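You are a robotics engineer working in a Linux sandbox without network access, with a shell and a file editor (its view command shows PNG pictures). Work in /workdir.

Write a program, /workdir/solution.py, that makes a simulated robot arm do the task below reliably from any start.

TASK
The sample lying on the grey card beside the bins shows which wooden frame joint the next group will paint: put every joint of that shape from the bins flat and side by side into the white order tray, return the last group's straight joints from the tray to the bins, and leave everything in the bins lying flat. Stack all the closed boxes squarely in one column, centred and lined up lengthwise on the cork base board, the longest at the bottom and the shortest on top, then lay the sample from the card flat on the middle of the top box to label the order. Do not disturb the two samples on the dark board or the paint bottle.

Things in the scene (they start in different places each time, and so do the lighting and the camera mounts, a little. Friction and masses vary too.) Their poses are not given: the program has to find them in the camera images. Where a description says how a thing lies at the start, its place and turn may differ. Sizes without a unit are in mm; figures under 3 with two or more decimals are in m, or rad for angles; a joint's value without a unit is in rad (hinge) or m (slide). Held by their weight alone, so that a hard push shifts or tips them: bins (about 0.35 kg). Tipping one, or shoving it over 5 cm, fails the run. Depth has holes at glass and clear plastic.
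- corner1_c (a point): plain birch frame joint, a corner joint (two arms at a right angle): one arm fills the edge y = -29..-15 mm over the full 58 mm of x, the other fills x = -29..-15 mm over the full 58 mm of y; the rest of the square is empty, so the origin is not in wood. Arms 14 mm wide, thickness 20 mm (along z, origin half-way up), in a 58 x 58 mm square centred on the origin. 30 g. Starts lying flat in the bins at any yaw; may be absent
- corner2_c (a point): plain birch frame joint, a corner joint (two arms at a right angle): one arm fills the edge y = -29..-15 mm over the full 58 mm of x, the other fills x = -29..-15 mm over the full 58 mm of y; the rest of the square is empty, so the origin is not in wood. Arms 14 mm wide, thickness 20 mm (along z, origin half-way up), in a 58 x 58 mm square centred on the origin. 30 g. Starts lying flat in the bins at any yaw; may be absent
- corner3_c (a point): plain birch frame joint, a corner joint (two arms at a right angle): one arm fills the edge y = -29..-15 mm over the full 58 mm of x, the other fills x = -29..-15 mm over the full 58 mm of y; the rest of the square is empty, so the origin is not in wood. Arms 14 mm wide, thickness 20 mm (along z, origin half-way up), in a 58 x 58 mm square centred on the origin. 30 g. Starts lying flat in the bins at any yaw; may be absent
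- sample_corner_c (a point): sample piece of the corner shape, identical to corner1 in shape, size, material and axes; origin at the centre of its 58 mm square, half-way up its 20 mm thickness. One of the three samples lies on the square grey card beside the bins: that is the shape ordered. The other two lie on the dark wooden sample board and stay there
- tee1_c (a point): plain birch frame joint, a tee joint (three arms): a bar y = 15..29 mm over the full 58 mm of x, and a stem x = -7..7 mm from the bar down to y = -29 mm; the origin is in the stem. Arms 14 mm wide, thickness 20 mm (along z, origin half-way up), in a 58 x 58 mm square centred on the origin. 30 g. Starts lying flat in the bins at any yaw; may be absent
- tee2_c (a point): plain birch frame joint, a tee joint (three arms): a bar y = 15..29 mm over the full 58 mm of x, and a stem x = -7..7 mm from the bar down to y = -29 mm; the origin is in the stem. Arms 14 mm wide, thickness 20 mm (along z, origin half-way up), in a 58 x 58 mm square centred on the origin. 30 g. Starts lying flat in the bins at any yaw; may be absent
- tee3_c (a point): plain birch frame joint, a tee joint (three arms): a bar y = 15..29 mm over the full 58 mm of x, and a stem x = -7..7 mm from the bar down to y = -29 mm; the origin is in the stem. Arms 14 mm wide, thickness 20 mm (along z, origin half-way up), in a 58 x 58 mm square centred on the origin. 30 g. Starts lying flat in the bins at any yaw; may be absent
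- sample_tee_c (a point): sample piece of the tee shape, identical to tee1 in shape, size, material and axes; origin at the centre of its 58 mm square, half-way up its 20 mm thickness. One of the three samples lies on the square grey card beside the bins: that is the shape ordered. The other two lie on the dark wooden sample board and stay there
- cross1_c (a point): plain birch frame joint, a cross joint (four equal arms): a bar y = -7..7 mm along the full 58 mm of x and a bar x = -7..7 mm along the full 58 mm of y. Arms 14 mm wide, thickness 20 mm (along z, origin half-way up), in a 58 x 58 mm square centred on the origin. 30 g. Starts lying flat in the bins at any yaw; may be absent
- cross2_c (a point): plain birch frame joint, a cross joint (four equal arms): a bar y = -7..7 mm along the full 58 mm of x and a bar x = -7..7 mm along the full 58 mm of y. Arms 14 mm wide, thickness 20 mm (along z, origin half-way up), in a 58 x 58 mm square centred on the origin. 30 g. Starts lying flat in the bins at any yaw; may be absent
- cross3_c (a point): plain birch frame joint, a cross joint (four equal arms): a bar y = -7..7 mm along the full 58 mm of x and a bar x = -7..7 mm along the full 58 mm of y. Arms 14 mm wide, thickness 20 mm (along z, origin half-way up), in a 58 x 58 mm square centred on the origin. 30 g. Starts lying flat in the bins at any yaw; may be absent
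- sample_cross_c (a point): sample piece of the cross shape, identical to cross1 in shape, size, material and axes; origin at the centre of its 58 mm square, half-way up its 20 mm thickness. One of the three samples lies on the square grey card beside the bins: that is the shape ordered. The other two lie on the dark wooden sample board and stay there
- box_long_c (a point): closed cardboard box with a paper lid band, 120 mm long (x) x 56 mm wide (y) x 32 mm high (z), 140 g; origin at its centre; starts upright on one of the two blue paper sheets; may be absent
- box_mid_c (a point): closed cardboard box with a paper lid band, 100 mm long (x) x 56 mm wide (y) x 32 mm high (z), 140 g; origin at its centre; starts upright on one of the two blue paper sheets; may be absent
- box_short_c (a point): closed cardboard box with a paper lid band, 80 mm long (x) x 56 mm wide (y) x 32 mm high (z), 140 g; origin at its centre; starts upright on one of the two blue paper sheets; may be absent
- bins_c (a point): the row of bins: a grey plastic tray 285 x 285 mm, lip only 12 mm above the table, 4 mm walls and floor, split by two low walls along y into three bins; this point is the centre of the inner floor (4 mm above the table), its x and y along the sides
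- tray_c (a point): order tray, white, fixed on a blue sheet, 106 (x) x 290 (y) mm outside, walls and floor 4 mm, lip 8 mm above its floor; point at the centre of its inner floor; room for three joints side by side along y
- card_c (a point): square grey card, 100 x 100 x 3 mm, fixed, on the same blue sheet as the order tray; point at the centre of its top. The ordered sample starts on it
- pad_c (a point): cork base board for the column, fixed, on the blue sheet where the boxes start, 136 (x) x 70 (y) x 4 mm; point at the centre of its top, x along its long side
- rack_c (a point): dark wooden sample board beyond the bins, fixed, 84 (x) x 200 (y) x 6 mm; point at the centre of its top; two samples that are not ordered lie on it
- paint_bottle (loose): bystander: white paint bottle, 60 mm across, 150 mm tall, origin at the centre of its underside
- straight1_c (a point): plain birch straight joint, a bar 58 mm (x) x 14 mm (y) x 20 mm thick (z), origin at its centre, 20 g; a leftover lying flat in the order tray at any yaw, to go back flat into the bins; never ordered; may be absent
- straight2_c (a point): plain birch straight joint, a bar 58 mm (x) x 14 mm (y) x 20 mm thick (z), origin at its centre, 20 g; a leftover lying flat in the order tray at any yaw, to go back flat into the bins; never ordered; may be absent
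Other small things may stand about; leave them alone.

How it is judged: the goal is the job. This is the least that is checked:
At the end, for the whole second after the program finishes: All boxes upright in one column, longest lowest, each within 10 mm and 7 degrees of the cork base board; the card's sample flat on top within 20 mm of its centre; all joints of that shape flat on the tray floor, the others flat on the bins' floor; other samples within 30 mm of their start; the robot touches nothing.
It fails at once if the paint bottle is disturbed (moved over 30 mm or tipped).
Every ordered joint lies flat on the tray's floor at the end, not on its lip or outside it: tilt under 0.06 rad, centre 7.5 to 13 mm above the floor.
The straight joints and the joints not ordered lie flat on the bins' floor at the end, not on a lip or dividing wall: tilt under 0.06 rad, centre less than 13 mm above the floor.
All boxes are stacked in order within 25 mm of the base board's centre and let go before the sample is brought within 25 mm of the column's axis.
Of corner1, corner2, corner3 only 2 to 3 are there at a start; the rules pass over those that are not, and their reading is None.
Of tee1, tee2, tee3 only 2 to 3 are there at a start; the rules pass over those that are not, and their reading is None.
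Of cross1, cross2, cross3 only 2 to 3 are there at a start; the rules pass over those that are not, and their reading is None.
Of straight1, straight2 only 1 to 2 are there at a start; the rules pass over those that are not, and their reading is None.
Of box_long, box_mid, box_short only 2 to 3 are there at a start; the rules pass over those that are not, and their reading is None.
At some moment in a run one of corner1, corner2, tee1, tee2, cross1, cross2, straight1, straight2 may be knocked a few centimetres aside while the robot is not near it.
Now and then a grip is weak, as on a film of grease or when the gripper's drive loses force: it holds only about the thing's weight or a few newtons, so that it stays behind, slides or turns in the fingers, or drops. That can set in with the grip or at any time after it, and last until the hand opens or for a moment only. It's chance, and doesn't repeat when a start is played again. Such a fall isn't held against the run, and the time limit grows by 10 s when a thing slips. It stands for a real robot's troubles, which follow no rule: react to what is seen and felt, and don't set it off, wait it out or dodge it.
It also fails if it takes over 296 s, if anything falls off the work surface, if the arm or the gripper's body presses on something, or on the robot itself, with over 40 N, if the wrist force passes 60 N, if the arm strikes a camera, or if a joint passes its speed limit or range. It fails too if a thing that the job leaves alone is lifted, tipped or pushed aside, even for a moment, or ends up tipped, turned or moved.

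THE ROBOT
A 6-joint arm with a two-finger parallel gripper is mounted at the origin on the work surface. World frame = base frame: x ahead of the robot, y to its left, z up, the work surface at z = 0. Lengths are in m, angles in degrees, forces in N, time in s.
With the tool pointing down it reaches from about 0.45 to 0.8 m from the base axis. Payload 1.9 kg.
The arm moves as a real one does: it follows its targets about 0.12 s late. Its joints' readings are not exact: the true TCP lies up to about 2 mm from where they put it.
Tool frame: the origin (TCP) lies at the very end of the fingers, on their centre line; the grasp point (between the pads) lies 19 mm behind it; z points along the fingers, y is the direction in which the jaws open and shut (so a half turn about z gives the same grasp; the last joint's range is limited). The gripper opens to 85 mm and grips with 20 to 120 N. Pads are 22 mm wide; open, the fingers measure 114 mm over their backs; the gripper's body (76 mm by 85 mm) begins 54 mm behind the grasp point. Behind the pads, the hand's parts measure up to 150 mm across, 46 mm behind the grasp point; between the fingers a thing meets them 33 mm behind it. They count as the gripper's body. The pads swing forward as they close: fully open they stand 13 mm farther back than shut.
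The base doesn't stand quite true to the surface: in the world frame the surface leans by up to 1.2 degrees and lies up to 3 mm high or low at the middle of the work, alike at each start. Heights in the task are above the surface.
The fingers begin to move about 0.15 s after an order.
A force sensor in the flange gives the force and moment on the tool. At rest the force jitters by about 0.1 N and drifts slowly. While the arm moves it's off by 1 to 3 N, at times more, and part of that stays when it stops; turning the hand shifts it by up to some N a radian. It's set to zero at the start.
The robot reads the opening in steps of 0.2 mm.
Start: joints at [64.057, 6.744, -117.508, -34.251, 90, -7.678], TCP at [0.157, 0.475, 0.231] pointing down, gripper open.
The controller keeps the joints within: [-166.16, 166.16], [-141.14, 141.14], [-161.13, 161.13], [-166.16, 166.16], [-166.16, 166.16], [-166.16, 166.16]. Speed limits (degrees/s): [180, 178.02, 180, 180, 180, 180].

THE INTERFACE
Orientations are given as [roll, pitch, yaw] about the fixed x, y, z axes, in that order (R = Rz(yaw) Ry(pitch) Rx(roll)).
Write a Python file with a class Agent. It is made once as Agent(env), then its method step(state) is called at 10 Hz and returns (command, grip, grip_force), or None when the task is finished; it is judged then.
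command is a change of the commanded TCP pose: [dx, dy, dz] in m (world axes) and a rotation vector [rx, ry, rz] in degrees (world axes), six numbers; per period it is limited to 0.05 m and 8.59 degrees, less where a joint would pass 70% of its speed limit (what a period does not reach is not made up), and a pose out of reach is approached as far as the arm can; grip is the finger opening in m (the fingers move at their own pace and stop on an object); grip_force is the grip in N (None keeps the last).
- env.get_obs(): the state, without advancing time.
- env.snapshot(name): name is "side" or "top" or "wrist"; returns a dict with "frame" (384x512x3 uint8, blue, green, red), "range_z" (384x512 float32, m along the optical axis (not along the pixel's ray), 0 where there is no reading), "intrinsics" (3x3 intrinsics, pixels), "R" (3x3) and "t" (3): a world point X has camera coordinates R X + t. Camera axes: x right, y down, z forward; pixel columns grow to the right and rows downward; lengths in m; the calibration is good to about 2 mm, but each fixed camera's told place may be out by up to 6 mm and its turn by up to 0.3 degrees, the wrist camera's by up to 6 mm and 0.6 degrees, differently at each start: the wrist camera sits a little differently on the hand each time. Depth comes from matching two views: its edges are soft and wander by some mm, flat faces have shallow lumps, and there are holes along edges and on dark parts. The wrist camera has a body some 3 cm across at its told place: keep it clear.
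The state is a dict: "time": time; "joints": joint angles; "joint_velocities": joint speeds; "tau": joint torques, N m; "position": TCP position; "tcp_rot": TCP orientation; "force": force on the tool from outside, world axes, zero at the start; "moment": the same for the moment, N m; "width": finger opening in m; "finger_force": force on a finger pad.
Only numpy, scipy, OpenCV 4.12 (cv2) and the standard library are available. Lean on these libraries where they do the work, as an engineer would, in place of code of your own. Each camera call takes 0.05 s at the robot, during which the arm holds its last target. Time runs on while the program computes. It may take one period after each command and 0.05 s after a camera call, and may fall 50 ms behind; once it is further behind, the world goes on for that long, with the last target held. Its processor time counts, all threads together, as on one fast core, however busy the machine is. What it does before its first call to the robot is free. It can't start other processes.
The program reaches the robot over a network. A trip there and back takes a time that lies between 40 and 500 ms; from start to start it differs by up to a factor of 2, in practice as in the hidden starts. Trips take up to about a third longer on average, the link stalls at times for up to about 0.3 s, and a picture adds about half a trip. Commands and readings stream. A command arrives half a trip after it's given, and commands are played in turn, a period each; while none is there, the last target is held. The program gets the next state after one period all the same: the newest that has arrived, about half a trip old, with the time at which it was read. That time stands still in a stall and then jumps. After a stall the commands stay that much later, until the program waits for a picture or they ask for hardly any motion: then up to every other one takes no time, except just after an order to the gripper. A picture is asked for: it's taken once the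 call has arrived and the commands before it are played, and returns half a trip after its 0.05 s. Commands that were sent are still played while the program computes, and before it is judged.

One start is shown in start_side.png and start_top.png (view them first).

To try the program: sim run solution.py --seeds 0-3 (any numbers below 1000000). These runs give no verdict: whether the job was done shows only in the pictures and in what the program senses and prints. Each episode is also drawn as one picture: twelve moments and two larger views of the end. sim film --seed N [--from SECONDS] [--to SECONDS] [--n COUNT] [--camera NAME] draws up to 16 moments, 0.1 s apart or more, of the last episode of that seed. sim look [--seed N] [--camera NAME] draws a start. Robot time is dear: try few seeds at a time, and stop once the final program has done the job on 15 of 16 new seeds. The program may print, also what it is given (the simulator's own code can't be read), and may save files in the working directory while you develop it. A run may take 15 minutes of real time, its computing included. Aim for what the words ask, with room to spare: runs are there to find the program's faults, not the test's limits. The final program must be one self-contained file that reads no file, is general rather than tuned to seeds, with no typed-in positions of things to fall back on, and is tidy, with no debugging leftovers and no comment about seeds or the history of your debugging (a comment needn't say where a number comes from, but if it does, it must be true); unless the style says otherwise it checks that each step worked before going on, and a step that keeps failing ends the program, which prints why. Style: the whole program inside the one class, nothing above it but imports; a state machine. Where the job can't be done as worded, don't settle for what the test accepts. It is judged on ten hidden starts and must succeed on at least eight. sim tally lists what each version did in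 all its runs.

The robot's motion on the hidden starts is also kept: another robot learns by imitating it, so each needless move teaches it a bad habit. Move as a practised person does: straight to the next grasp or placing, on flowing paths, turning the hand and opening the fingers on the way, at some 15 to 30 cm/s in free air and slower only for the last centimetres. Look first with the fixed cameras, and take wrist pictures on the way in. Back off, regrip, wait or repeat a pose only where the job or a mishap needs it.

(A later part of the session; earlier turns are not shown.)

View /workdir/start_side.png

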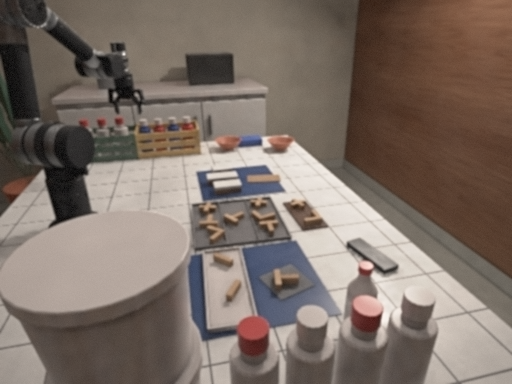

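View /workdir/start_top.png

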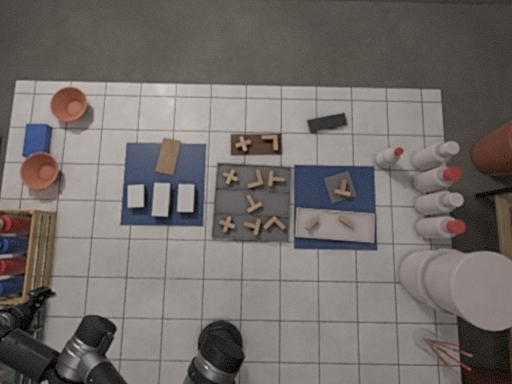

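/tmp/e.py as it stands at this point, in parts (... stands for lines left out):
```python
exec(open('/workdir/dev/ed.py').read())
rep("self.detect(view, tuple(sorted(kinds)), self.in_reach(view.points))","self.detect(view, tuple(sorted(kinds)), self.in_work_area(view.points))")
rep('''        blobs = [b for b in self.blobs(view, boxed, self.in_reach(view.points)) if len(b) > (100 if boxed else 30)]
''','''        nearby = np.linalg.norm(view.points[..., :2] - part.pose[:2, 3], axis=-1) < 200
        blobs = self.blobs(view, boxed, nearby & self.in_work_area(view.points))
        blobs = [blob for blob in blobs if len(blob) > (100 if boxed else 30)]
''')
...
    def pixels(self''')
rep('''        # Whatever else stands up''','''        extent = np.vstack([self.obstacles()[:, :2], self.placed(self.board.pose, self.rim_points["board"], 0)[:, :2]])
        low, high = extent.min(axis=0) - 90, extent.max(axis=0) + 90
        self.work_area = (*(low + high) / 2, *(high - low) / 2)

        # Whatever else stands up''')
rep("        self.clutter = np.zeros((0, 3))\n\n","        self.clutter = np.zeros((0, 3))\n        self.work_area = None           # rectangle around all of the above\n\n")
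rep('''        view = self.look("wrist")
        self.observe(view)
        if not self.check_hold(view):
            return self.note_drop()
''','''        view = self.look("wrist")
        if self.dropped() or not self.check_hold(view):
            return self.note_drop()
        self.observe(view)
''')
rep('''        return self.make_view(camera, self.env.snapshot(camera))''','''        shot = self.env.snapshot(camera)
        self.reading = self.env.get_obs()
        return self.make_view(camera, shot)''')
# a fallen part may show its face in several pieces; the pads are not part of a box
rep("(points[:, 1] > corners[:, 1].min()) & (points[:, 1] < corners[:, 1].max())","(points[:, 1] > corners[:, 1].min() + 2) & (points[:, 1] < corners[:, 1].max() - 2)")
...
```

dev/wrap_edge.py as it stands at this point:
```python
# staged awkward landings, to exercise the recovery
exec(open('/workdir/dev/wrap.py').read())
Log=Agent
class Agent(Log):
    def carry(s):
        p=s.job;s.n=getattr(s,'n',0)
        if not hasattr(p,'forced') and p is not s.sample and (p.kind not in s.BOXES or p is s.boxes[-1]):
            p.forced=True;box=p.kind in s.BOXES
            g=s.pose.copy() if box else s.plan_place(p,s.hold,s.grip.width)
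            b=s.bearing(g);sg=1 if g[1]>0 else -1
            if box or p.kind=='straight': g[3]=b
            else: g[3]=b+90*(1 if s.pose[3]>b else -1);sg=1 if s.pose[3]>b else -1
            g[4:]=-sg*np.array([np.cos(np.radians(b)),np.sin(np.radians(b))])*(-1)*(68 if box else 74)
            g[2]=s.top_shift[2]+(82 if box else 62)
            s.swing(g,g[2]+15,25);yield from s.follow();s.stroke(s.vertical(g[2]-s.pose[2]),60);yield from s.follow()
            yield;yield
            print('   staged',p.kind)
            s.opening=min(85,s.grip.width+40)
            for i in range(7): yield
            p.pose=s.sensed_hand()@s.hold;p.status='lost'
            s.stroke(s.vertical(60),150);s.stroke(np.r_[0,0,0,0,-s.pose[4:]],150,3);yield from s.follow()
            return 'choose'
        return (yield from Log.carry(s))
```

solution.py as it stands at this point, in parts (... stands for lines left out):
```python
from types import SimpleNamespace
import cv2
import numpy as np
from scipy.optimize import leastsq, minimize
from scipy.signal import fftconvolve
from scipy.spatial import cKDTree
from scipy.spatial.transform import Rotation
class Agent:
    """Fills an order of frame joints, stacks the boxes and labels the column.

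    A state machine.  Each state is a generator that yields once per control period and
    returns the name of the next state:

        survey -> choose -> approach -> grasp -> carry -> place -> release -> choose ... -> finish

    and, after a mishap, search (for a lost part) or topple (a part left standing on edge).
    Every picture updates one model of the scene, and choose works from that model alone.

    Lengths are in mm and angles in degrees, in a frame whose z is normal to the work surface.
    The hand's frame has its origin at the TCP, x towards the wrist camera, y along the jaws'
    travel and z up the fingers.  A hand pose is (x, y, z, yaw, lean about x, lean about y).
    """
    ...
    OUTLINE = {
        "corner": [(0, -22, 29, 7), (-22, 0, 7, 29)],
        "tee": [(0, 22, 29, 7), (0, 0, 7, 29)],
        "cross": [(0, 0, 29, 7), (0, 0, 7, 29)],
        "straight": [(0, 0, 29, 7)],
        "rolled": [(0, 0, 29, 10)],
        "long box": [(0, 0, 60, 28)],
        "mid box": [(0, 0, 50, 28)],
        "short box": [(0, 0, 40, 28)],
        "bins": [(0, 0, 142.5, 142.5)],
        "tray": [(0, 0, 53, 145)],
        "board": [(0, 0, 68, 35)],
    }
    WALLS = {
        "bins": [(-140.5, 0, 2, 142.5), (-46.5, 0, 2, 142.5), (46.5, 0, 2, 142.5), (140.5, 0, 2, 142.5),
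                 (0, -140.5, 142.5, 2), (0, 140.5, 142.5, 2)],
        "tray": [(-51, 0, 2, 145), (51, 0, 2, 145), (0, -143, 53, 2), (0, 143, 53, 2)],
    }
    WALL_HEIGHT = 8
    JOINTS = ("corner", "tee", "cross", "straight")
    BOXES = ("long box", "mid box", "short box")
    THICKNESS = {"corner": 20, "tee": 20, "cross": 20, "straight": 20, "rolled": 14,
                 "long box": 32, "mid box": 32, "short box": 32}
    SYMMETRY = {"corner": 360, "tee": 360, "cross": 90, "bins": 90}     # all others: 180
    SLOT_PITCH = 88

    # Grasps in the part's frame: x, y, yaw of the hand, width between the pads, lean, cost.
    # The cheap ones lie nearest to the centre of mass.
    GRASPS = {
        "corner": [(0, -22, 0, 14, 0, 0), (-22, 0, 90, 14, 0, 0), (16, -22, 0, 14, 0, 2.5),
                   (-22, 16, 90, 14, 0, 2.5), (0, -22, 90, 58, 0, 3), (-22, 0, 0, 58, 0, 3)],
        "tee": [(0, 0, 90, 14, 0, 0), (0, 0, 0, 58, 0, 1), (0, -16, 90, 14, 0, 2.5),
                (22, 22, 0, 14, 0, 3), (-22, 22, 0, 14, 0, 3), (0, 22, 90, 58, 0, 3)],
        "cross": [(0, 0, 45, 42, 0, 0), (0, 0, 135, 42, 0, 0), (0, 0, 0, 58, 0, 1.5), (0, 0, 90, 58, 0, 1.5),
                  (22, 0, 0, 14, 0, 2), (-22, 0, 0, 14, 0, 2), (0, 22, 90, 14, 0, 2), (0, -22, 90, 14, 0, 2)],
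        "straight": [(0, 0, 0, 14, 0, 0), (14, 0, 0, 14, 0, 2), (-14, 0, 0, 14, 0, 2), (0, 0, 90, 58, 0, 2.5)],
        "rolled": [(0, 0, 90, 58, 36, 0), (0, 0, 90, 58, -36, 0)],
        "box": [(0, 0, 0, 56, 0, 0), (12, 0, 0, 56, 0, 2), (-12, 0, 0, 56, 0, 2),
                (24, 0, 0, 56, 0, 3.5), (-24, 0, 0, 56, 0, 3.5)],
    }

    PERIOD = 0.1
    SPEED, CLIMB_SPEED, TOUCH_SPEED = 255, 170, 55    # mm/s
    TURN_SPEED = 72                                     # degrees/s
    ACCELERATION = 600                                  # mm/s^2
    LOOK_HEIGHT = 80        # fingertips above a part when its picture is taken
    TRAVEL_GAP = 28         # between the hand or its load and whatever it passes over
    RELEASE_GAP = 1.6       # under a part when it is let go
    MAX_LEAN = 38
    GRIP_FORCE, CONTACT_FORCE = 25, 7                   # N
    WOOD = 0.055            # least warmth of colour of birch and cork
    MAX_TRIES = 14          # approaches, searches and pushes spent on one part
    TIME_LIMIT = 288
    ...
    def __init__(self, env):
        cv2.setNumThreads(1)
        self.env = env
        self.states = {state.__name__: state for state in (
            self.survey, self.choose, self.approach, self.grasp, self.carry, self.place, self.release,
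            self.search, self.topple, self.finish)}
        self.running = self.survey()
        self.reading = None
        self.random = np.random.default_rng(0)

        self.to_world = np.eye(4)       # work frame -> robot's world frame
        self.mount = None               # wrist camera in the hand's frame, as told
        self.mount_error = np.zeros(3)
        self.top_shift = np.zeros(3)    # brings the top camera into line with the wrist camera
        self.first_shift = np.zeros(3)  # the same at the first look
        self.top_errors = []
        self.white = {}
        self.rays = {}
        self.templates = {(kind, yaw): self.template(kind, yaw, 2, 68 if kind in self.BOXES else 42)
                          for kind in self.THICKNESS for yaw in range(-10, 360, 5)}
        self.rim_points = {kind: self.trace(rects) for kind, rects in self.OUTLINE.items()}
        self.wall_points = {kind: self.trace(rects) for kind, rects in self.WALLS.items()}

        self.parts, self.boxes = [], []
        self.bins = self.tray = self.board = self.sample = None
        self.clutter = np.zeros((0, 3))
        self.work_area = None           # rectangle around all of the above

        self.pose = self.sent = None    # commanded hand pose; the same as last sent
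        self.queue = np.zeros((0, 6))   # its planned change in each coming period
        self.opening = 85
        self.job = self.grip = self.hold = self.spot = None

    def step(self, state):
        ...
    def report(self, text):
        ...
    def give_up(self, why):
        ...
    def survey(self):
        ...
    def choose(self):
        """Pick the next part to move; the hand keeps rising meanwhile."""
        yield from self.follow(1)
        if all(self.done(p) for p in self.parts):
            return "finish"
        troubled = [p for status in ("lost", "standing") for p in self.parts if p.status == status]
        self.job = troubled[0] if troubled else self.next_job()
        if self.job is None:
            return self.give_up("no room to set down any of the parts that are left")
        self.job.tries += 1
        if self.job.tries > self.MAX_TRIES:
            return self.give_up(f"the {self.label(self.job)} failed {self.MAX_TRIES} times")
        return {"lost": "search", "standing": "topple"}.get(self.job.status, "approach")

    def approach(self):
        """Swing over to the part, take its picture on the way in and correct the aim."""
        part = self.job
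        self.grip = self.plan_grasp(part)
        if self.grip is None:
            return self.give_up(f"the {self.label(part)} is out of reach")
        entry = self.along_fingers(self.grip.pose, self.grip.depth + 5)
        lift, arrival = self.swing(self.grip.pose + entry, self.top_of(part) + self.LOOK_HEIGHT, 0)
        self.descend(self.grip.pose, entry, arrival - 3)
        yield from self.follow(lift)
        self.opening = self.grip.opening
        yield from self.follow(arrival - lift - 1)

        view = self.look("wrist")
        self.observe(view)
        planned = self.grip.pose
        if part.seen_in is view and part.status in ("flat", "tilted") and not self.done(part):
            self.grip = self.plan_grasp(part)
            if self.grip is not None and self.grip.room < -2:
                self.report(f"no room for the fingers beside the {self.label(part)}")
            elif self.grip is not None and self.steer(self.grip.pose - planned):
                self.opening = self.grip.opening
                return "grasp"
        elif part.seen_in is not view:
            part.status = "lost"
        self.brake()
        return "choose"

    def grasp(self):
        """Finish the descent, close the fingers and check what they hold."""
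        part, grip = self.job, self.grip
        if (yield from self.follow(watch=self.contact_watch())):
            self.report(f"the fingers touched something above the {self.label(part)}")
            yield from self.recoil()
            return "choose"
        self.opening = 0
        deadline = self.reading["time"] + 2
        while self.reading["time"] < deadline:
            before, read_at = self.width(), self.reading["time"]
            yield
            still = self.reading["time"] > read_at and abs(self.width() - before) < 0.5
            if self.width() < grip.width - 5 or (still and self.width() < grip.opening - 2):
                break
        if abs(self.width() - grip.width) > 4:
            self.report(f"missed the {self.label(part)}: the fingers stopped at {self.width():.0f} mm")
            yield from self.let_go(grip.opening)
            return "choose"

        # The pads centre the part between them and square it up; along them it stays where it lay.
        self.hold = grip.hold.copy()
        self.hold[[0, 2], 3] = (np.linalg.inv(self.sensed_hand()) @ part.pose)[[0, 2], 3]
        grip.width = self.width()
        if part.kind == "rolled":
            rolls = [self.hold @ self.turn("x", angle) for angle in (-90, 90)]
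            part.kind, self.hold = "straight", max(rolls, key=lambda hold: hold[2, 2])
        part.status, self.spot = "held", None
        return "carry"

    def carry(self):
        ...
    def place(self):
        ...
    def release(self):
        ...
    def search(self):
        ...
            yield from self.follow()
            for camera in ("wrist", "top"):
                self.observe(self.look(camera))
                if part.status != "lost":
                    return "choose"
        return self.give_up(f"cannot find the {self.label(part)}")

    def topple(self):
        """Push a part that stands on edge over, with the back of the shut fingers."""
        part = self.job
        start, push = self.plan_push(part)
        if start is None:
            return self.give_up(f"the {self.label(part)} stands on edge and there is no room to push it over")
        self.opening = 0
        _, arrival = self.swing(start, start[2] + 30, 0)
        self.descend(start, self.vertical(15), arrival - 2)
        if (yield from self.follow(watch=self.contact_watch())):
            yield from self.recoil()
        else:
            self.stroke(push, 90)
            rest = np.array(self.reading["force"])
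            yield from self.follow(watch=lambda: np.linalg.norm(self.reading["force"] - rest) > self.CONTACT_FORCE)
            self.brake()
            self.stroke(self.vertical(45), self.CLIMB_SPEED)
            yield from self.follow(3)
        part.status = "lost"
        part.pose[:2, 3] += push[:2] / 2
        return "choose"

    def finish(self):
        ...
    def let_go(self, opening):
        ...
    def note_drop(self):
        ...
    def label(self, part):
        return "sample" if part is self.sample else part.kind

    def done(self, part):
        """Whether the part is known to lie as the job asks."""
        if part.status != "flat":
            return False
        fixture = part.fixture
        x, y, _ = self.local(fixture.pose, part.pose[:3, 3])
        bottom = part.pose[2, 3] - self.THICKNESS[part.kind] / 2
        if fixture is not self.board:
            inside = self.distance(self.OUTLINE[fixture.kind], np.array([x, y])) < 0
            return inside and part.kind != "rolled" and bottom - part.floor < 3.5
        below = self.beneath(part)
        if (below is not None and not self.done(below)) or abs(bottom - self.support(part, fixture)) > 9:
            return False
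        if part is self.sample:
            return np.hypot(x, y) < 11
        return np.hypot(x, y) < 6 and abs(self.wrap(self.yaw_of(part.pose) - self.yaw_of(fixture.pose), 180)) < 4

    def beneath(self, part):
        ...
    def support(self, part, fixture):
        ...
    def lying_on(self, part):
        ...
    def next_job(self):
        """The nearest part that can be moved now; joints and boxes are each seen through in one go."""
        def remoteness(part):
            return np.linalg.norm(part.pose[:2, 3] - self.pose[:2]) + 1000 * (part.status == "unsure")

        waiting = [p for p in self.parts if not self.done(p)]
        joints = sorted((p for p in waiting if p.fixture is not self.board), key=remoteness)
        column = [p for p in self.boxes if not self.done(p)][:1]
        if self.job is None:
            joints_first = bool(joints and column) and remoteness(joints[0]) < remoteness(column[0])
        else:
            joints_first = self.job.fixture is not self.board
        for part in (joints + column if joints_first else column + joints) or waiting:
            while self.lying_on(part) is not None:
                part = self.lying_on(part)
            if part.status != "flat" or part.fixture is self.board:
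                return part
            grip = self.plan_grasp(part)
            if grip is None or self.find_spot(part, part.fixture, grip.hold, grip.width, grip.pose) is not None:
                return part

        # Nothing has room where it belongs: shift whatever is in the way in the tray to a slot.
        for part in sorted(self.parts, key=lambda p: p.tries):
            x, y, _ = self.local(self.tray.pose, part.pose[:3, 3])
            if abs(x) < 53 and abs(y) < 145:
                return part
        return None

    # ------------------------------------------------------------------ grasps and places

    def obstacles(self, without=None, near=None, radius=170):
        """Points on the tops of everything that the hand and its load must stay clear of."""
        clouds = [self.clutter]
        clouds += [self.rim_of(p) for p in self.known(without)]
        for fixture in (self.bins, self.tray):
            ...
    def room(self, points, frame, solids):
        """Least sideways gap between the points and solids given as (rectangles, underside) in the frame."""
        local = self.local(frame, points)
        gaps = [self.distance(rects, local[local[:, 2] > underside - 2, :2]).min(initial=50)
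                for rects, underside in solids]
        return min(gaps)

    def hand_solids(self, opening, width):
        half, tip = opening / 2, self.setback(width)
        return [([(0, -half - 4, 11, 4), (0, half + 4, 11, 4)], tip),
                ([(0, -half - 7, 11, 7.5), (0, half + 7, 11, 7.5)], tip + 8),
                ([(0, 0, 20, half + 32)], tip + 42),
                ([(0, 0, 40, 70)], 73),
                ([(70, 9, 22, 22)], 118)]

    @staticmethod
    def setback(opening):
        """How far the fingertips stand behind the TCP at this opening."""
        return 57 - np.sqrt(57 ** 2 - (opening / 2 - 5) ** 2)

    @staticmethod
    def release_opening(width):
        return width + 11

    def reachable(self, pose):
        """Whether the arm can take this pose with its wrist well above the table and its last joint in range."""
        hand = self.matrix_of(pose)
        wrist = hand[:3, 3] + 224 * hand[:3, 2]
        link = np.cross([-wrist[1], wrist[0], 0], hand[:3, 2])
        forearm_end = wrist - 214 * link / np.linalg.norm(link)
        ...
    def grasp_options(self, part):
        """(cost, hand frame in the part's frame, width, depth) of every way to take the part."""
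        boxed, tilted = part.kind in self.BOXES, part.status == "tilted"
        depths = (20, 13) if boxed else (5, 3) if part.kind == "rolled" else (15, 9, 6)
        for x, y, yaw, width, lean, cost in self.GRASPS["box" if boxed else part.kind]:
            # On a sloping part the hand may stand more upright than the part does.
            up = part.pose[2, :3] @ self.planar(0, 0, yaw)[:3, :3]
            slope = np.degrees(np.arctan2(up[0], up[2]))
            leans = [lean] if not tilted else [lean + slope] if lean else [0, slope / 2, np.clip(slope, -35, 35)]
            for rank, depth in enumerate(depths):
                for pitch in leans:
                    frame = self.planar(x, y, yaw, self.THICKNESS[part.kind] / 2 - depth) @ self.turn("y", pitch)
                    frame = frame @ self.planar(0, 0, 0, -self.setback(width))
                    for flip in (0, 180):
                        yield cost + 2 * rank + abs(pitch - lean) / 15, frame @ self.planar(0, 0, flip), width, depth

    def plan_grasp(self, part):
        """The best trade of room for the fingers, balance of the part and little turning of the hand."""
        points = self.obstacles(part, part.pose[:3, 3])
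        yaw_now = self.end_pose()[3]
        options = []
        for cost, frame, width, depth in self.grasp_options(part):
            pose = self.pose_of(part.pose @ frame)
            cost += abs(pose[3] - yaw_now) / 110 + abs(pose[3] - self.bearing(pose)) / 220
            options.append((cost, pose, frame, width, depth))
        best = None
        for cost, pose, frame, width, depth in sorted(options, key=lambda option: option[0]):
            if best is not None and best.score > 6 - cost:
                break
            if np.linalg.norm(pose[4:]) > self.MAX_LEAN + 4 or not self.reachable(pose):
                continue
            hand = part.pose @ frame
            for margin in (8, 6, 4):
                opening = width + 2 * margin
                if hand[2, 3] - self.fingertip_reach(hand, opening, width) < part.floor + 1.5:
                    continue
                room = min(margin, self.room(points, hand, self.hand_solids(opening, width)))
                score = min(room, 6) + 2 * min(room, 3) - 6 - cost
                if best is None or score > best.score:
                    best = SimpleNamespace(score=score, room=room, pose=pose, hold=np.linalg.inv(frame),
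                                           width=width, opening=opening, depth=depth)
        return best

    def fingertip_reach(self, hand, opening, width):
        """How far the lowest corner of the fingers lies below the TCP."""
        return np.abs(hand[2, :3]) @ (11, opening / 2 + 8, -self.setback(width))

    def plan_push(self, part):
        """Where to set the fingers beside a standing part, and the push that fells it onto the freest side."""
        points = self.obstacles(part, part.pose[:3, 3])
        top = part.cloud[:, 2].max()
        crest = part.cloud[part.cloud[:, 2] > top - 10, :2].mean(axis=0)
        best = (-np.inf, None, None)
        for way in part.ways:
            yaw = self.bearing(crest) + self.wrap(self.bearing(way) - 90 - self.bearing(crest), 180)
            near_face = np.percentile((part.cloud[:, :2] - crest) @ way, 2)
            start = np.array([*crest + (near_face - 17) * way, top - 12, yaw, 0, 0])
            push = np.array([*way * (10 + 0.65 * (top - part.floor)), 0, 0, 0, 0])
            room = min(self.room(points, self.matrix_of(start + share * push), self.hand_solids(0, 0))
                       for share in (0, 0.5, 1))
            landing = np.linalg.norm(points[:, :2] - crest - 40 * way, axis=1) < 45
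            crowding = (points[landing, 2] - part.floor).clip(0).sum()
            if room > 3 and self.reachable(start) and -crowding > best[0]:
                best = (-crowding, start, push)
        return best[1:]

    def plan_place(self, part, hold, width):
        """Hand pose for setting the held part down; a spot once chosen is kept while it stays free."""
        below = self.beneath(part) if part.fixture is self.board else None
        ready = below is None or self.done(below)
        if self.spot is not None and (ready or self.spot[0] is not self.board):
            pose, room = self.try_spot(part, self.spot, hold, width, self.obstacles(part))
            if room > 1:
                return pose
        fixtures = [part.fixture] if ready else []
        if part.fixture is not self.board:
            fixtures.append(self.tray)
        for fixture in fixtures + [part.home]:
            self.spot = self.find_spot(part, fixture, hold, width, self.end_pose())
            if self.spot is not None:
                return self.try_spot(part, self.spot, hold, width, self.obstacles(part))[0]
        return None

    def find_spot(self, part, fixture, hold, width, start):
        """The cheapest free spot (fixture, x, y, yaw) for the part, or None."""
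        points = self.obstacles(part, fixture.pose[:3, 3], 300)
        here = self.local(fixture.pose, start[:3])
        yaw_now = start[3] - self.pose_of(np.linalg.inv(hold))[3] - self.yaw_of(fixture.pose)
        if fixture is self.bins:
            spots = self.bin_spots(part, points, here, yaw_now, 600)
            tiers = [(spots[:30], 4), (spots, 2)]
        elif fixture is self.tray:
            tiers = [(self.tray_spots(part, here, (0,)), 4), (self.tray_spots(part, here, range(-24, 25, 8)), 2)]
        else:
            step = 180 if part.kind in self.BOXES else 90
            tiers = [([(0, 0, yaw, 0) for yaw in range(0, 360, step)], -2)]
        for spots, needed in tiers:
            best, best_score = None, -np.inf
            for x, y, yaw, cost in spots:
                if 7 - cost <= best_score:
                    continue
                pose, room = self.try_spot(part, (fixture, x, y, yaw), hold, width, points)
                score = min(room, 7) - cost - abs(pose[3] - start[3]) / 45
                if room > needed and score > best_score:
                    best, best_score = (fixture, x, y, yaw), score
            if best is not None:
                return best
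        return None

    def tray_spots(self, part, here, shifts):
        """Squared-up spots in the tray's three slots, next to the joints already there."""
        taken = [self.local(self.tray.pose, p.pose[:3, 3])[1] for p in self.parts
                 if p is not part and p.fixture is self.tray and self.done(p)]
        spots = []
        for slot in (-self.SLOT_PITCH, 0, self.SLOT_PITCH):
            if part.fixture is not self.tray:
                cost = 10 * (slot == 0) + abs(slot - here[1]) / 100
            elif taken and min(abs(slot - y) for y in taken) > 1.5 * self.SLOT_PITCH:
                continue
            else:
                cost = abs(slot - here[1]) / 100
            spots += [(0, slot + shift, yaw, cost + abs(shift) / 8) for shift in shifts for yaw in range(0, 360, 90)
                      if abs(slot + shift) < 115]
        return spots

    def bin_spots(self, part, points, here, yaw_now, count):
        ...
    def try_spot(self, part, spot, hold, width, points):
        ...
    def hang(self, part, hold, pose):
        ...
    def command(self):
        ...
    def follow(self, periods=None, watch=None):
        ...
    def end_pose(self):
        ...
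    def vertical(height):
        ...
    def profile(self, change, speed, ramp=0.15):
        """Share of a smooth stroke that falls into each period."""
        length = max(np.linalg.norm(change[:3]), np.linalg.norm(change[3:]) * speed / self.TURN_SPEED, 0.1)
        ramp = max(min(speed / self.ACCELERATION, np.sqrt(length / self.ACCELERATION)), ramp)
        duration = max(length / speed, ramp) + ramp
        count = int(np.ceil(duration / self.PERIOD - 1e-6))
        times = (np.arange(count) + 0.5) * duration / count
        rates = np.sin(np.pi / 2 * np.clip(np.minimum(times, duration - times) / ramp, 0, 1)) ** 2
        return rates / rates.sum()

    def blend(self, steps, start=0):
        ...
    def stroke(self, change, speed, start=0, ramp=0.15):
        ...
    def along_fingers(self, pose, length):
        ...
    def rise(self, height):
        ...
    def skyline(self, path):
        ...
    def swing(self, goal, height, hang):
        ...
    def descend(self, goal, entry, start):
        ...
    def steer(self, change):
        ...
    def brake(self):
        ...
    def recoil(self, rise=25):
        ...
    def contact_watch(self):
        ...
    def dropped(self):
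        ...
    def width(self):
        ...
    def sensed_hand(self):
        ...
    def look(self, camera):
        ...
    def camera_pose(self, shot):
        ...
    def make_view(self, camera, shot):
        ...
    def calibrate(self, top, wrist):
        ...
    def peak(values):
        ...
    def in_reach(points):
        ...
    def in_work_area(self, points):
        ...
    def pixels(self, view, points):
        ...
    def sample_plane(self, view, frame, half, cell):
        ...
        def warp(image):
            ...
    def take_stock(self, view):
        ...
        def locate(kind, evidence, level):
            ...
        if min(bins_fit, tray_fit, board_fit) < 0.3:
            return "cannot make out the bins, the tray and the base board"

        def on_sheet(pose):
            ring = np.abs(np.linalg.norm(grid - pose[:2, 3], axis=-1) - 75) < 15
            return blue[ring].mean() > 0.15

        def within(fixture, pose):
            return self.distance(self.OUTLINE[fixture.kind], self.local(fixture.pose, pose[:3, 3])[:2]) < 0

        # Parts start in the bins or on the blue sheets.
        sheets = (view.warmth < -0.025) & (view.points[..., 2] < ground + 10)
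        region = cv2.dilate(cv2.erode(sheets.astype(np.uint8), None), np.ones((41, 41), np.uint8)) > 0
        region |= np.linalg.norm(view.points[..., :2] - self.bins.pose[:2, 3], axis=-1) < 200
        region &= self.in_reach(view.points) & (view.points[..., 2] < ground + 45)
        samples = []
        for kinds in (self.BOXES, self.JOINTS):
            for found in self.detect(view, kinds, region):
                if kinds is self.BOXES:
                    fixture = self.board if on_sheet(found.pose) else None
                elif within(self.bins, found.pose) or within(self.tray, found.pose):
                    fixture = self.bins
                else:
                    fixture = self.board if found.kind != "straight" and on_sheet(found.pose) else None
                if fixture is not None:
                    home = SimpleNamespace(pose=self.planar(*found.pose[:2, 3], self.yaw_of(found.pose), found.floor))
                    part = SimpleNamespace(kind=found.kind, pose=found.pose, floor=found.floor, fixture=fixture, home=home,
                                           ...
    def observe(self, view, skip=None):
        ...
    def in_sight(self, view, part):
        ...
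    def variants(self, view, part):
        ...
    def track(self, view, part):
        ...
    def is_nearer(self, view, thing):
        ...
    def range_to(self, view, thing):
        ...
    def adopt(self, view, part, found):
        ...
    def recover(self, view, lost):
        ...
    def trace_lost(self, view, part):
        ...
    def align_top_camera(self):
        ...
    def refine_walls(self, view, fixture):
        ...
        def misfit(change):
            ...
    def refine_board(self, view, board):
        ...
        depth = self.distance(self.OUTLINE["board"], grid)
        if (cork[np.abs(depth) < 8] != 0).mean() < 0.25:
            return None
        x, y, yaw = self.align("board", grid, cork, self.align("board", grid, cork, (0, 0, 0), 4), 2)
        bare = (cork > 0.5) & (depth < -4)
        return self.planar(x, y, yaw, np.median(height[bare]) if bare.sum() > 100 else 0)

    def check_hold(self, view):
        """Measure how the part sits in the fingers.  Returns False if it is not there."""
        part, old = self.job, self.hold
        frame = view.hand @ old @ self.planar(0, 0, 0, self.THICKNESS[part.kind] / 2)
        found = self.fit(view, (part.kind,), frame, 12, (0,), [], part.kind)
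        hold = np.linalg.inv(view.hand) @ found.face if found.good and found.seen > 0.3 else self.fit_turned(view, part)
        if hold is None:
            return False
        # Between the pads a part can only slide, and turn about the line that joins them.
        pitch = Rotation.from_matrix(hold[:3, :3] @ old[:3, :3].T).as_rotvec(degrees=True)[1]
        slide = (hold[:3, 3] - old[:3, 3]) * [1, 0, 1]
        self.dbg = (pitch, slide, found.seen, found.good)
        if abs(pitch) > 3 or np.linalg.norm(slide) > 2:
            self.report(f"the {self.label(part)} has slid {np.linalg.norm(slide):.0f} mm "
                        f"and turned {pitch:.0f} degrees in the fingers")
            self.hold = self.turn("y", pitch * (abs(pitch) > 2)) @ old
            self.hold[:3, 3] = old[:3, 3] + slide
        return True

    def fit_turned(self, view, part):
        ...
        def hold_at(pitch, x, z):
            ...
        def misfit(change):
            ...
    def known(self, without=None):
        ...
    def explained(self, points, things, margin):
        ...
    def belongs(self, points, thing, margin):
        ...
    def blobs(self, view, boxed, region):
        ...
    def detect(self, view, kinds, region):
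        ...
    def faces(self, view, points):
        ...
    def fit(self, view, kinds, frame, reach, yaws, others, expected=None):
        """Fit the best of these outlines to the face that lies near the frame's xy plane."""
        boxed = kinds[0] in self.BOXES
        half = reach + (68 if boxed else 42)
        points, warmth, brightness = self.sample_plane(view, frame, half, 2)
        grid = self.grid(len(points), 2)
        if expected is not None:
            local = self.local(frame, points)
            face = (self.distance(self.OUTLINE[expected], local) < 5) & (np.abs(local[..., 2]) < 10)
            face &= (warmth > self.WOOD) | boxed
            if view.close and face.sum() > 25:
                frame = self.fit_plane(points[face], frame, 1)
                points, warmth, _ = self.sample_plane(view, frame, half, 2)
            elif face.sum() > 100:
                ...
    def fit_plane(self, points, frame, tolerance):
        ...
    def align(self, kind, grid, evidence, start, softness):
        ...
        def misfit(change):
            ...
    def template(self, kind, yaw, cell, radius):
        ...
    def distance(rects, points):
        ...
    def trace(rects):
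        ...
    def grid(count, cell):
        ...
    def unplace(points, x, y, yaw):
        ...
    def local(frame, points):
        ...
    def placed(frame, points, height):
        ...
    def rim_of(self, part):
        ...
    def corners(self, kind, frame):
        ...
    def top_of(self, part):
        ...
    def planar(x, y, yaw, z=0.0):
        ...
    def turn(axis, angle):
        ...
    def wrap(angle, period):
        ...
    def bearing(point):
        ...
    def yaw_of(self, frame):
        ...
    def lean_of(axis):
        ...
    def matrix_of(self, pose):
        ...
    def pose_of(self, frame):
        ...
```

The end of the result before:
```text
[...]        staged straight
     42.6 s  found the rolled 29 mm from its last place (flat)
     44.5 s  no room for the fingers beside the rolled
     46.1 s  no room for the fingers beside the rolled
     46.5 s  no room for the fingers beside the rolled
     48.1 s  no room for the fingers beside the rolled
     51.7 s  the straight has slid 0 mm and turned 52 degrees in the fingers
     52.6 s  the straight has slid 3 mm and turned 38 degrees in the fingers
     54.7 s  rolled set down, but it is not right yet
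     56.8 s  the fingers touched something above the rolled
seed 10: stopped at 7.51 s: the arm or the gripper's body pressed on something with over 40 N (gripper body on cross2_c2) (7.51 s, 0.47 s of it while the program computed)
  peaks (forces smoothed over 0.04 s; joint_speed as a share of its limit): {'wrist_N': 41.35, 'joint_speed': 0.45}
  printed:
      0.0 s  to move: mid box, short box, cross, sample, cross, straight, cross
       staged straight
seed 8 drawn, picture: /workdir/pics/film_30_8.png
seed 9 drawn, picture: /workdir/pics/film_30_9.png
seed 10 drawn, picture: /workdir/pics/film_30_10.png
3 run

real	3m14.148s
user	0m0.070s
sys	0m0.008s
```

```bash
cd /workdir; sim film --seed 9 --from 42 --to 57 --n 16 --camera wrist; ls -t data | head -3; ls -t pics | head -2
```

```text
picture: /workdir/pics/part_0_9.png
run_1799220562073.pkl
run_1799220537608.pkl
run_1799220438628.pkl
part_0_9.png
film_30_10.png
```

View /workdir/pics/part_0_9.png

View /workdir/pics/film_30_9.png

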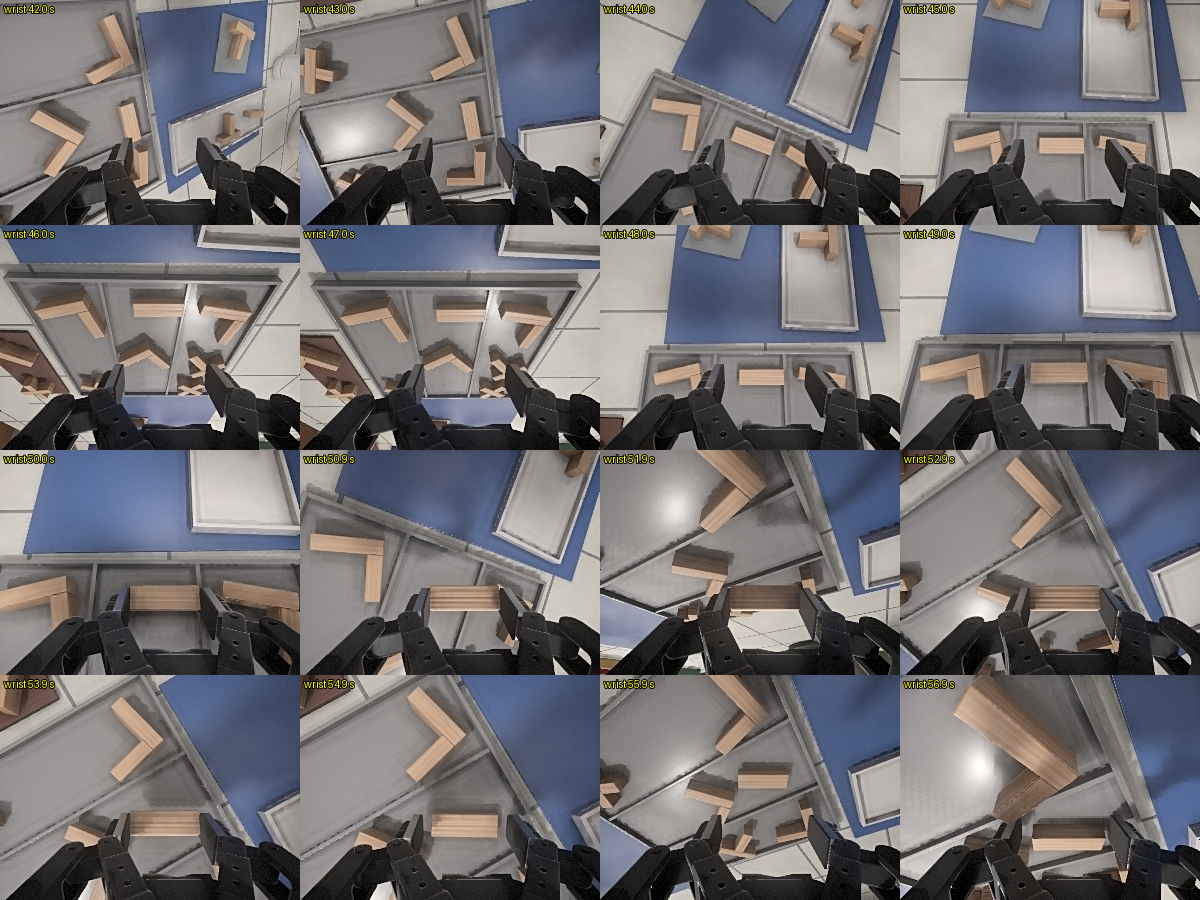

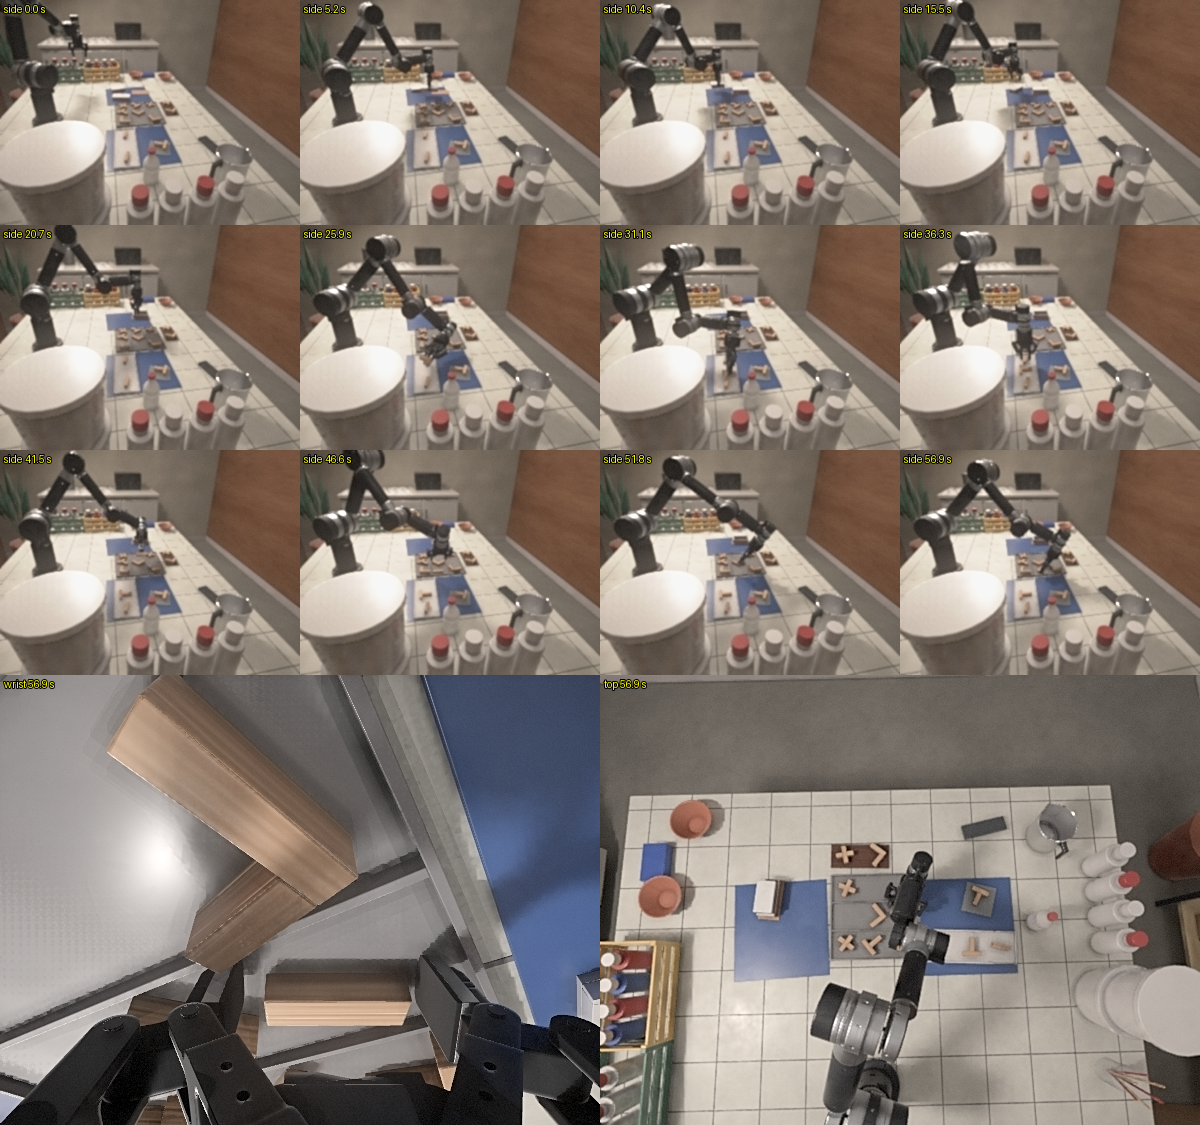

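```bash
cd /workdir; export OMP_NUM_THREADS=1 OPENBLAS_NUM_THREADS=1; cat > /tmp/e.py <<'E'
exec(open('/workdir/dev/ed.py').read())
rep('''"rolled": [(0, 0, 90, 58, 36, 0), (0, 0, 90, 58, -36, 0)],''','''"rolled": [(0, 0, 90, 58, 36, 0), (0, 0, 90, 58, -36, 0), (0, 0, 0, 20, 0, 5),
                   (14, 0, 0, 20, 0, 7), (-14, 0, 0, 20, 0, 7), (0, 0, 90, 58, 0, 7)],''')
rep("    # The cheap ones lie nearest to the centre of mass.\n","    # The cheap ones lie nearest to the centre of mass.  A rolled joint is taken by its ends with\n    # the hand leaning one way, and set down flat with the hand leaning the other way.\n")
rep("    TURN_SPEED = 72                                     # degrees/s","    TURN_SPEED, LEAN_SPEED = 72, 40                     # degrees/s")
rep("        length = max(np.linalg.norm(change[:3]), np.linalg.norm(change[3:]) * speed / self.TURN_SPEED, 0.1)\n",
"        turning = np.hypot(change[3] / self.TURN_SPEED, np.linalg.norm(change[4:]) / self.LEAN_SPEED)\n        length = max(np.linalg.norm(change[:3]), turning * speed, 0.1)\n")
rep("self.search, self.topple, self.finish","self.search, self.push, self.finish")
rep("search (for a lost part) or topple (a part left standing on edge).","search (for a lost part) or push (one that stands on edge or is wedged in).")
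rep('''"standing": "topple"}''','''"standing": "push"}''')
cut("        self.grip = self.plan_grasp(part)\n        if self.grip is None:","        entry =",'''        self.grip = self.plan_grasp(part)
        if self.grip is None:
            part.status = "lost"
            return "search" if not part.seen_in.close else "push"
''')
rep('''            part.status = "lost"
            return "search" if not part.seen_in.close else "push"
''','''            if part.seen_in.close:
                return "push"
            part.status = "lost"
            return "search"
''')
cut("            if self.grip is not None and self.grip.room < -2:","        elif part.seen_in is not view",'''            if self.grip is not None and self.steer(self.grip.pose - planned):
                self.opening = self.grip.opening
                return "grasp"
''')
rep('''        if part.kind == "rolled":
            rolls''','''        if part.kind == "rolled" and grip.lean:
            rolls''')
rep('''        if self.dropped() or not self.check_hold(view):
            return self.note_drop()
        self.observe(view)
''','''        if self.dropped() or not (self.grip.lean or self.check_hold(view)):
            return self.note_drop()
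        self.observe(view)
        if self.spot[0].kind == "yard":
            self.refine_yard(view, self.spot[0])
''')
rep('''    def topple(self):
        """Push a part that stands on edge over, with the back of the shut fingers."""''','''    def push(self):
        """With the back of the shut fingers, fell a part that stands on edge or slide a wedged one free."""''')
rep('''f"the {self.label(part)} stands on edge and there is no room to push it over")
''','''f"there is no room to grip or to push the {self.label(part)}")
        self.report(f"pushing the {self.label(part)}")
''')
rep('''        _, arrival = self.swing(start, start[2] + 30, 0)''','''        _, arrival = self.swing(start, self.rim_of(part)[:, 2].max() + 25, 0)''')
rep('''        local = self.local(frame, points)
        gaps =''','''        if frame[2, 2] < 0.98:
            points = np.vstack([points - (0, 0, depth) for depth in (0, 5, 10, 15)])    # their sides matter too
        local = self.local(frame, points)
        gaps =''')
cut('        depths = (20, 13) if boxed','            # On a sloping part','''        for x, y, yaw, width, lean, cost in self.GRASPS["box" if boxed else part.kind]:
            depths = (20, 13) if boxed else (5, 3) if lean else (15, 9, 6)
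''')
rep("(cost, hand frame in the part's frame, width, depth)","(cost, hand frame in the part's frame, width, depth, lean)")
rep("yield cost + 2 * rank + abs(pitch - lean) / 15, frame @ self.planar(0, 0, flip), width, depth","yield (cost + 2 * rank + abs(pitch - lean) / 15, frame @ self.planar(0, 0, flip),\n                               width, depth, lean)")
rep("for cost, frame, width, depth in self.grasp_options(part):","for cost, frame, width, depth, lean in self.grasp_options(part):")
rep("options.append((cost, pose, frame, width, depth))","options.append((cost, pose, frame, width, depth, lean))")
rep("for cost, pose, frame, width, depth in sorted","for cost, pose, frame, width, depth, lean in sorted")
rep('''                if best is None or score > best.score:
                    best = SimpleNamespace(score=score, room=room, pose=pose, hold=np.linalg.inv(frame),
                                           width=width, opening=opening, depth=depth)''','''                if room >= self.least_room(pose) and (best is None or score > best.score):
                    best = SimpleNamespace(score=score, pose=pose, hold=np.linalg.inv(frame),
                                           width=width, opening=opening, depth=depth, lean=lean)''')
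rep('''    def fingertip_reach''','''    @staticmethod
    def least_room(pose):
        return 1.5 + np.linalg.norm(pose[4:]) / 12

    def fingertip_reach''')
cut("    def plan_push","    def find_spot",'''    def plan_push(self, part):
        """Where to set the fingers beside the part, and the push that takes it to the freest side."""
        points, cloud = self.obstacles(part, part.pose[:3, 3]), self.rim_of(part)
        top = cloud[:, 2].max()
        if part.status == "standing":
            ways, height, length = part.ways, top - 12, 0.65 * (top - part.floor)
            aim = cloud[cloud[:, 2] > top - 10, :2].mean(axis=0)
        else:
            ways = [self.planar(0, 0, self.yaw_of(part.pose) + turn)[:2, 0] for turn in range(0, 360, 90)]
            height, length, aim = part.floor + 11, 50 if part.kind in self.BOXES else 18, cloud[:, :2].mean(axis=0)
        best = (np.inf, None, None)
        for way in ways:
            yaw = self.bearing(aim) + self.wrap(self.bearing(way) - 90 - self.bearing(aim), 180)
            near_face = np.percentile((cloud[:, :2] - aim) @ way, 2)
            start = np.array([*aim + (near_face - 20) * way, height, yaw, 0, 0])
            push = np.array([*way * (10 + length), 0, 0, 0, 0])
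            room = min(self.room(points, self.matrix_of(start + share * push), self.hand_solids(0, 0))
                       for share in (0, 0.5, 1))
            in_the_way = cKDTree(cloud[:, :2] + length * way).query(points[:, :2])[0] < 5
            crowding = (points[in_the_way, 2] - part.floor).clip(0).sum()
            if room > 3 and self.reachable(start) and crowding < best[0]:
                best = (crowding, start, push)
        return best[1:]

    def plan_place(self, part, hold, width):
        """Hand pose for setting the held part down; a spot once chosen is kept while it stays free."""
        below = self.beneath(part) if part.fixture is self.board else None
        ready = part.kind != "rolled" and (below is None or self.done(below))
        if self.spot is not None and (ready or self.spot[0] is not self.board):
            pose, room = self.try_spot(part, self.spot, hold, width, self.obstacles(part))
            if room > 1:
                return pose
        for fixture in [part.fixture] * ready + [None]:
            self.spot = self.find_spot(part, fixture or self.find_yard(), hold, width, self.end_pose())
            if self.spot is not None:
                return self.try_spot(part, self.spot, hold, width, self.obstacles(part))[0]
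        return None

    def find_yard(self):
        """A bare patch of the work surface near the hand, for putting a part aside."""
        card = self.rim_points["board"] @ [[1, 0], [0, 2]] + self.sample.first_seen[:2]
        taken = np.vstack([self.obstacles()[:, :2], self.placed(self.board.pose, self.rim_points["board"], 0)[:, :2], card])
        spots = self.grid(81, 15).reshape(-1, 2) + self.work_area[:2]
        spots = spots[self.in_work_area(spots) & (np.abs(np.linalg.norm(spots, axis=1) - 590) < 130)]
        gaps = cKDTree(taken).query(spots, distance_upper_bound=100)[0].clip(max=100)
        spot = spots[np.argmax(gaps - np.linalg.norm(spots - self.pose[:2], axis=1) / 12)]
        return SimpleNamespace(kind="yard", pose=self.planar(*spot, self.bearing(spot), self.top_shift[2] + 6))

''')
rep('''        else:
            step = 180 if part.kind in self.BOXES else 90
''','''        else:
            step = 180 if part.kind in self.BOXES or part.kind == "rolled" else 90
''')
rep("                if room > needed and score > best_score:","                if room > max(needed, self.least_room(pose) - 2) and score > best_score:")
rep("for yaw in range(0, 360, step)], -2)]","for yaw in range(0, 360, step)], 0)]")
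rep("spots = self.bin_spots(part, points, here, yaw_now, 600)","spots = self.bin_spots(part, points, here, yaw_now, 200)")
rep('''            if part.fixture is not self.tray:
                cost = 10 * (slot == 0) + abs(slot - here[1]) / 100
            elif taken and min(abs(slot - y) for y in taken) > 1.5 * self.SLOT_PITCH:
                continue
            else:
                cost = abs(slot - here[1]) / 100
''','''            if taken and min(abs(slot - y) for y in taken) > 1.5 * self.SLOT_PITCH:
                continue
            cost = abs(slot - here[1]) / 100
''')
cut("        # Nothing has room where it belongs","    # ------------------------------------------------------------------ grasps and places",'''        # Nothing has room where it belongs: lift something out of the tray, to be laid down afresh or put aside.
        in_tray = [p for p in self.parts if self.within(self.tray, p.pose)]
        return min(in_tray, key=lambda p: (p.fixture is self.tray, p.tries), default=None)

    def within(self, fixture, pose):
        return self.distance(self.OUTLINE[fixture.kind], self.local(fixture.pose, pose[:3, 3])) < 0

''')
cut("        def within(fixture, pose):","        # Parts start in the bins")
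rep("elif within(self.bins, found.pose) or within(self.tray, found.pose):","elif self.within(self.bins, found.pose) or self.within(self.tray, found.pose):")
rep('''            inside = self.distance(self.OUTLINE[fixture.kind], np.array([x, y])) < 0
            return inside and part.kind''','''            return self.within(fixture, part.pose) and part.kind''')
rep('''            if part.status != "flat" or part.fixture is self.board:''','''            if part.status != "flat" or part.kind == "rolled" or part.fixture is self.board:''')
rep('''                    home = SimpleNamespace(pose=self.planar(*found.pose[:2, 3], self.yaw_of(found.pose), found.floor))
''','')
rep("fixture=fixture, home=home,","fixture=fixture,")
rep('''    def check_hold(self''','''    def refine_yard(self, view, yard):
        points = self.local(yard.pose, view.points[::3, ::3])
        bare = (np.linalg.norm(points[..., :2], axis=-1) < 70) & (np.abs(points[..., 2] + 4) < 9)
        if bare.sum() > 100:
            yard.pose[2, 3] += np.percentile(points[bare, 2], 85)

    def check_hold(self''')
rep('''        return "sample" if part is self.sample else part.kind''','''        return "sample" if part is self.sample else part.kind.replace("rolled", "straight")''')
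save()
E
python3 /tmp/e.py
cat > dev/wrap_edge.py <<'E'
# staged awkward landings (part gently stood on edge), to exercise the recovery
exec(open('/workdir/dev/wrap.py').read())
Log=Agent
class Agent(Log):
    def staged(s,p): return not hasattr(p,'forced') and p is not s.sample and (p.kind not in s.BOXES or p is s.boxes[-1])
    def grasp_options(s,p):
        if not s.staged(p): yield from Log.grasp_options(s,p);return
        gs={'straight':[(0,0,90,58)],'corner':[(4,-22,0,14),(-22,4,90,14)],'tee':[(0,-4,90,14)],'cross':[(0,0,0,58),(0,0,90,58)]}.get(p.kind,[(0,0,0,56)])
        for x,y,yaw,w in gs:
            for lean in (36,-36):
                d=18 if p.kind in s.BOXES else 9
                f=s.planar(x,y,yaw,s.THICKNESS[p.kind]/2-d)@s.turn('y',lean)@s.planar(0,0,0,-s.setback(w))
                for flip in (0,180): yield 0,f@s.planar(0,0,flip),w,d,lean
        for o in Log.grasp_options(s,p): yield (o[0]+30,*o[1:])
    def carry(s):
        p=s.job
        if s.staged(p):
            p.forced=True
            if s.grip.lean:
                s.true=s.hold.copy();c=s.planar(*s.hold[:2,3],0,s.hold[2,3])
                s.hold=max((c@s.turn('y',a)@np.linalg.inv(c)@s.hold for a in(90,-90)),key=lambda h:abs(h[2,2])) @ np.eye(4)
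                ax=np.linalg.inv(s.true)[:3,1];up=np.linalg.inv(s.true)[:3,2]
                cands=[]
                for a in(90,-90):
                    R=np.eye(4);R[:3,:3]=ns['Rotation'].from_rotvec(ax*a,degrees=True).as_matrix();cands.append(s.true@R)
                s.hold=max(cands,key=lambda h:h[2,2]);s.fake=True;print('   staging',p.kind)
                s.spot=s.find_spot(p,s.bins,s.hold,s.grip.width,s.pose) if p.kind=='straight' else None
                s.spot=s.spot or s.find_spot(p,s.find_yard(),s.hold,s.grip.width,s.pose)
        return (yield from Log.carry(s))
    def hang(s,p,hold,pose): return Log.hang(s,p,s.true if getattr(s,'fake',0) else hold,pose)
    def release(s):
        if getattr(s,'fake',0): s.fake=False
        return (yield from Log.release(s))
    def step(s,st):
        r=Log.step(s,st)
        if s.job is not None and s.job.status=='lost': s.fake=False
        return r
E
time sim run dev/wrap_edge.py --seeds 9-11
```

```text
seed 9: ran (11.21 s, 0.27 s of it while the program computed)
  peaks (forces smoothed over 0.04 s; joint_speed as a share of its limit): {'wrist_N': 10.9, 'joint_speed': 0.37}
  printed:
      0.0 s  to move: long box, mid box, sample, tee, tee, straight, straight
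      6.6 s  long box set down
       staging mid box
    Traceback (most recent call last):
      File "<string>", line 18, in step
      File "<string>", line 126, in step
      File "/workdir/dev/wrap_edge.py", line 29, in carry
        return (yield from Log.carry(s))
                ^^^^^^^^^^^^^^^^^^^^^^^
      File "<string>", line 229, in carry
      File "<string>", line 548, in plan_place
    TypeError: can't multiply sequence by non-int of type 'numpy.bool'
    
    /workdir/data/run_1799221229332.pkl
seed 10: ran (41.13 s, 0.83 s of it while the program computed)
  peaks (forces smoothed over 0.04 s; joint_speed as a share of its limit): {'wrist_N': 16.79, 'joint_speed': 0.45}
  printed:
      0.0 s  to move: mid box, short box, cross, sample, cross, straight, cross
       staging straight
      7.9 s  found the tee 7 mm from its last place (flat)
      8.2 s  straight set down, but it is not right yet
      8.9 s  found the straight 6 mm from its last place (flat)
     14.8 s  straight set down
       staging cross
     23.0 s  the tee has moved
     23.2 s  cross set down, but it is not right yet
     25.5 s  the cross stands on edge
     25.6 s  pushing the cross
     39.7 s  giving up: cannot find the cross
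    /workdir/data/run_1799221320133.pkl
seed 11: ran (34.69 s, 0.23 s of it while the program computed)
  peaks (forces smoothed over 0.04 s; joint_speed as a share of its limit): {'wrist_N': 7.69, 'joint_speed': 0.35}
  printed:
      0.0 s  to move: mid box, short box, cross, sample, cross, straight, straight
      6.9 s  straight set down
     12.3 s  cross set down
     17.6 s  straight set down
     23.2 s  cross set down
     29.8 s  the cross has moved
     30.0 s  mid box set down
       staging short box
    Traceback (most recent call last):
      File "<string>", line 18, in step
      File "<string>", line 126, in step
      File "/workdir/dev/wrap_edge.py", line 29, in carry
        return (yield from Log.carry(s))
                ^^^^^^^^^^^^^^^^^^^^^^^
      File "<string>", line 229, in carry
      File "<string>", line 548, in plan_place
    TypeError: can't multiply sequence by non-int of type 'numpy.bool'
    
    /workdir/data/run_1799221310648.pkl
seed 9 drawn, picture: /workdir/pics/film_33_9.png
seed 10 drawn, picture: /workdir/pics/film_33_10.png
seed 11 drawn, picture: /workdir/pics/film_33_11.png
3 run

real	2m14.951s
user	0m0.056s
sys	0m0.019s
```

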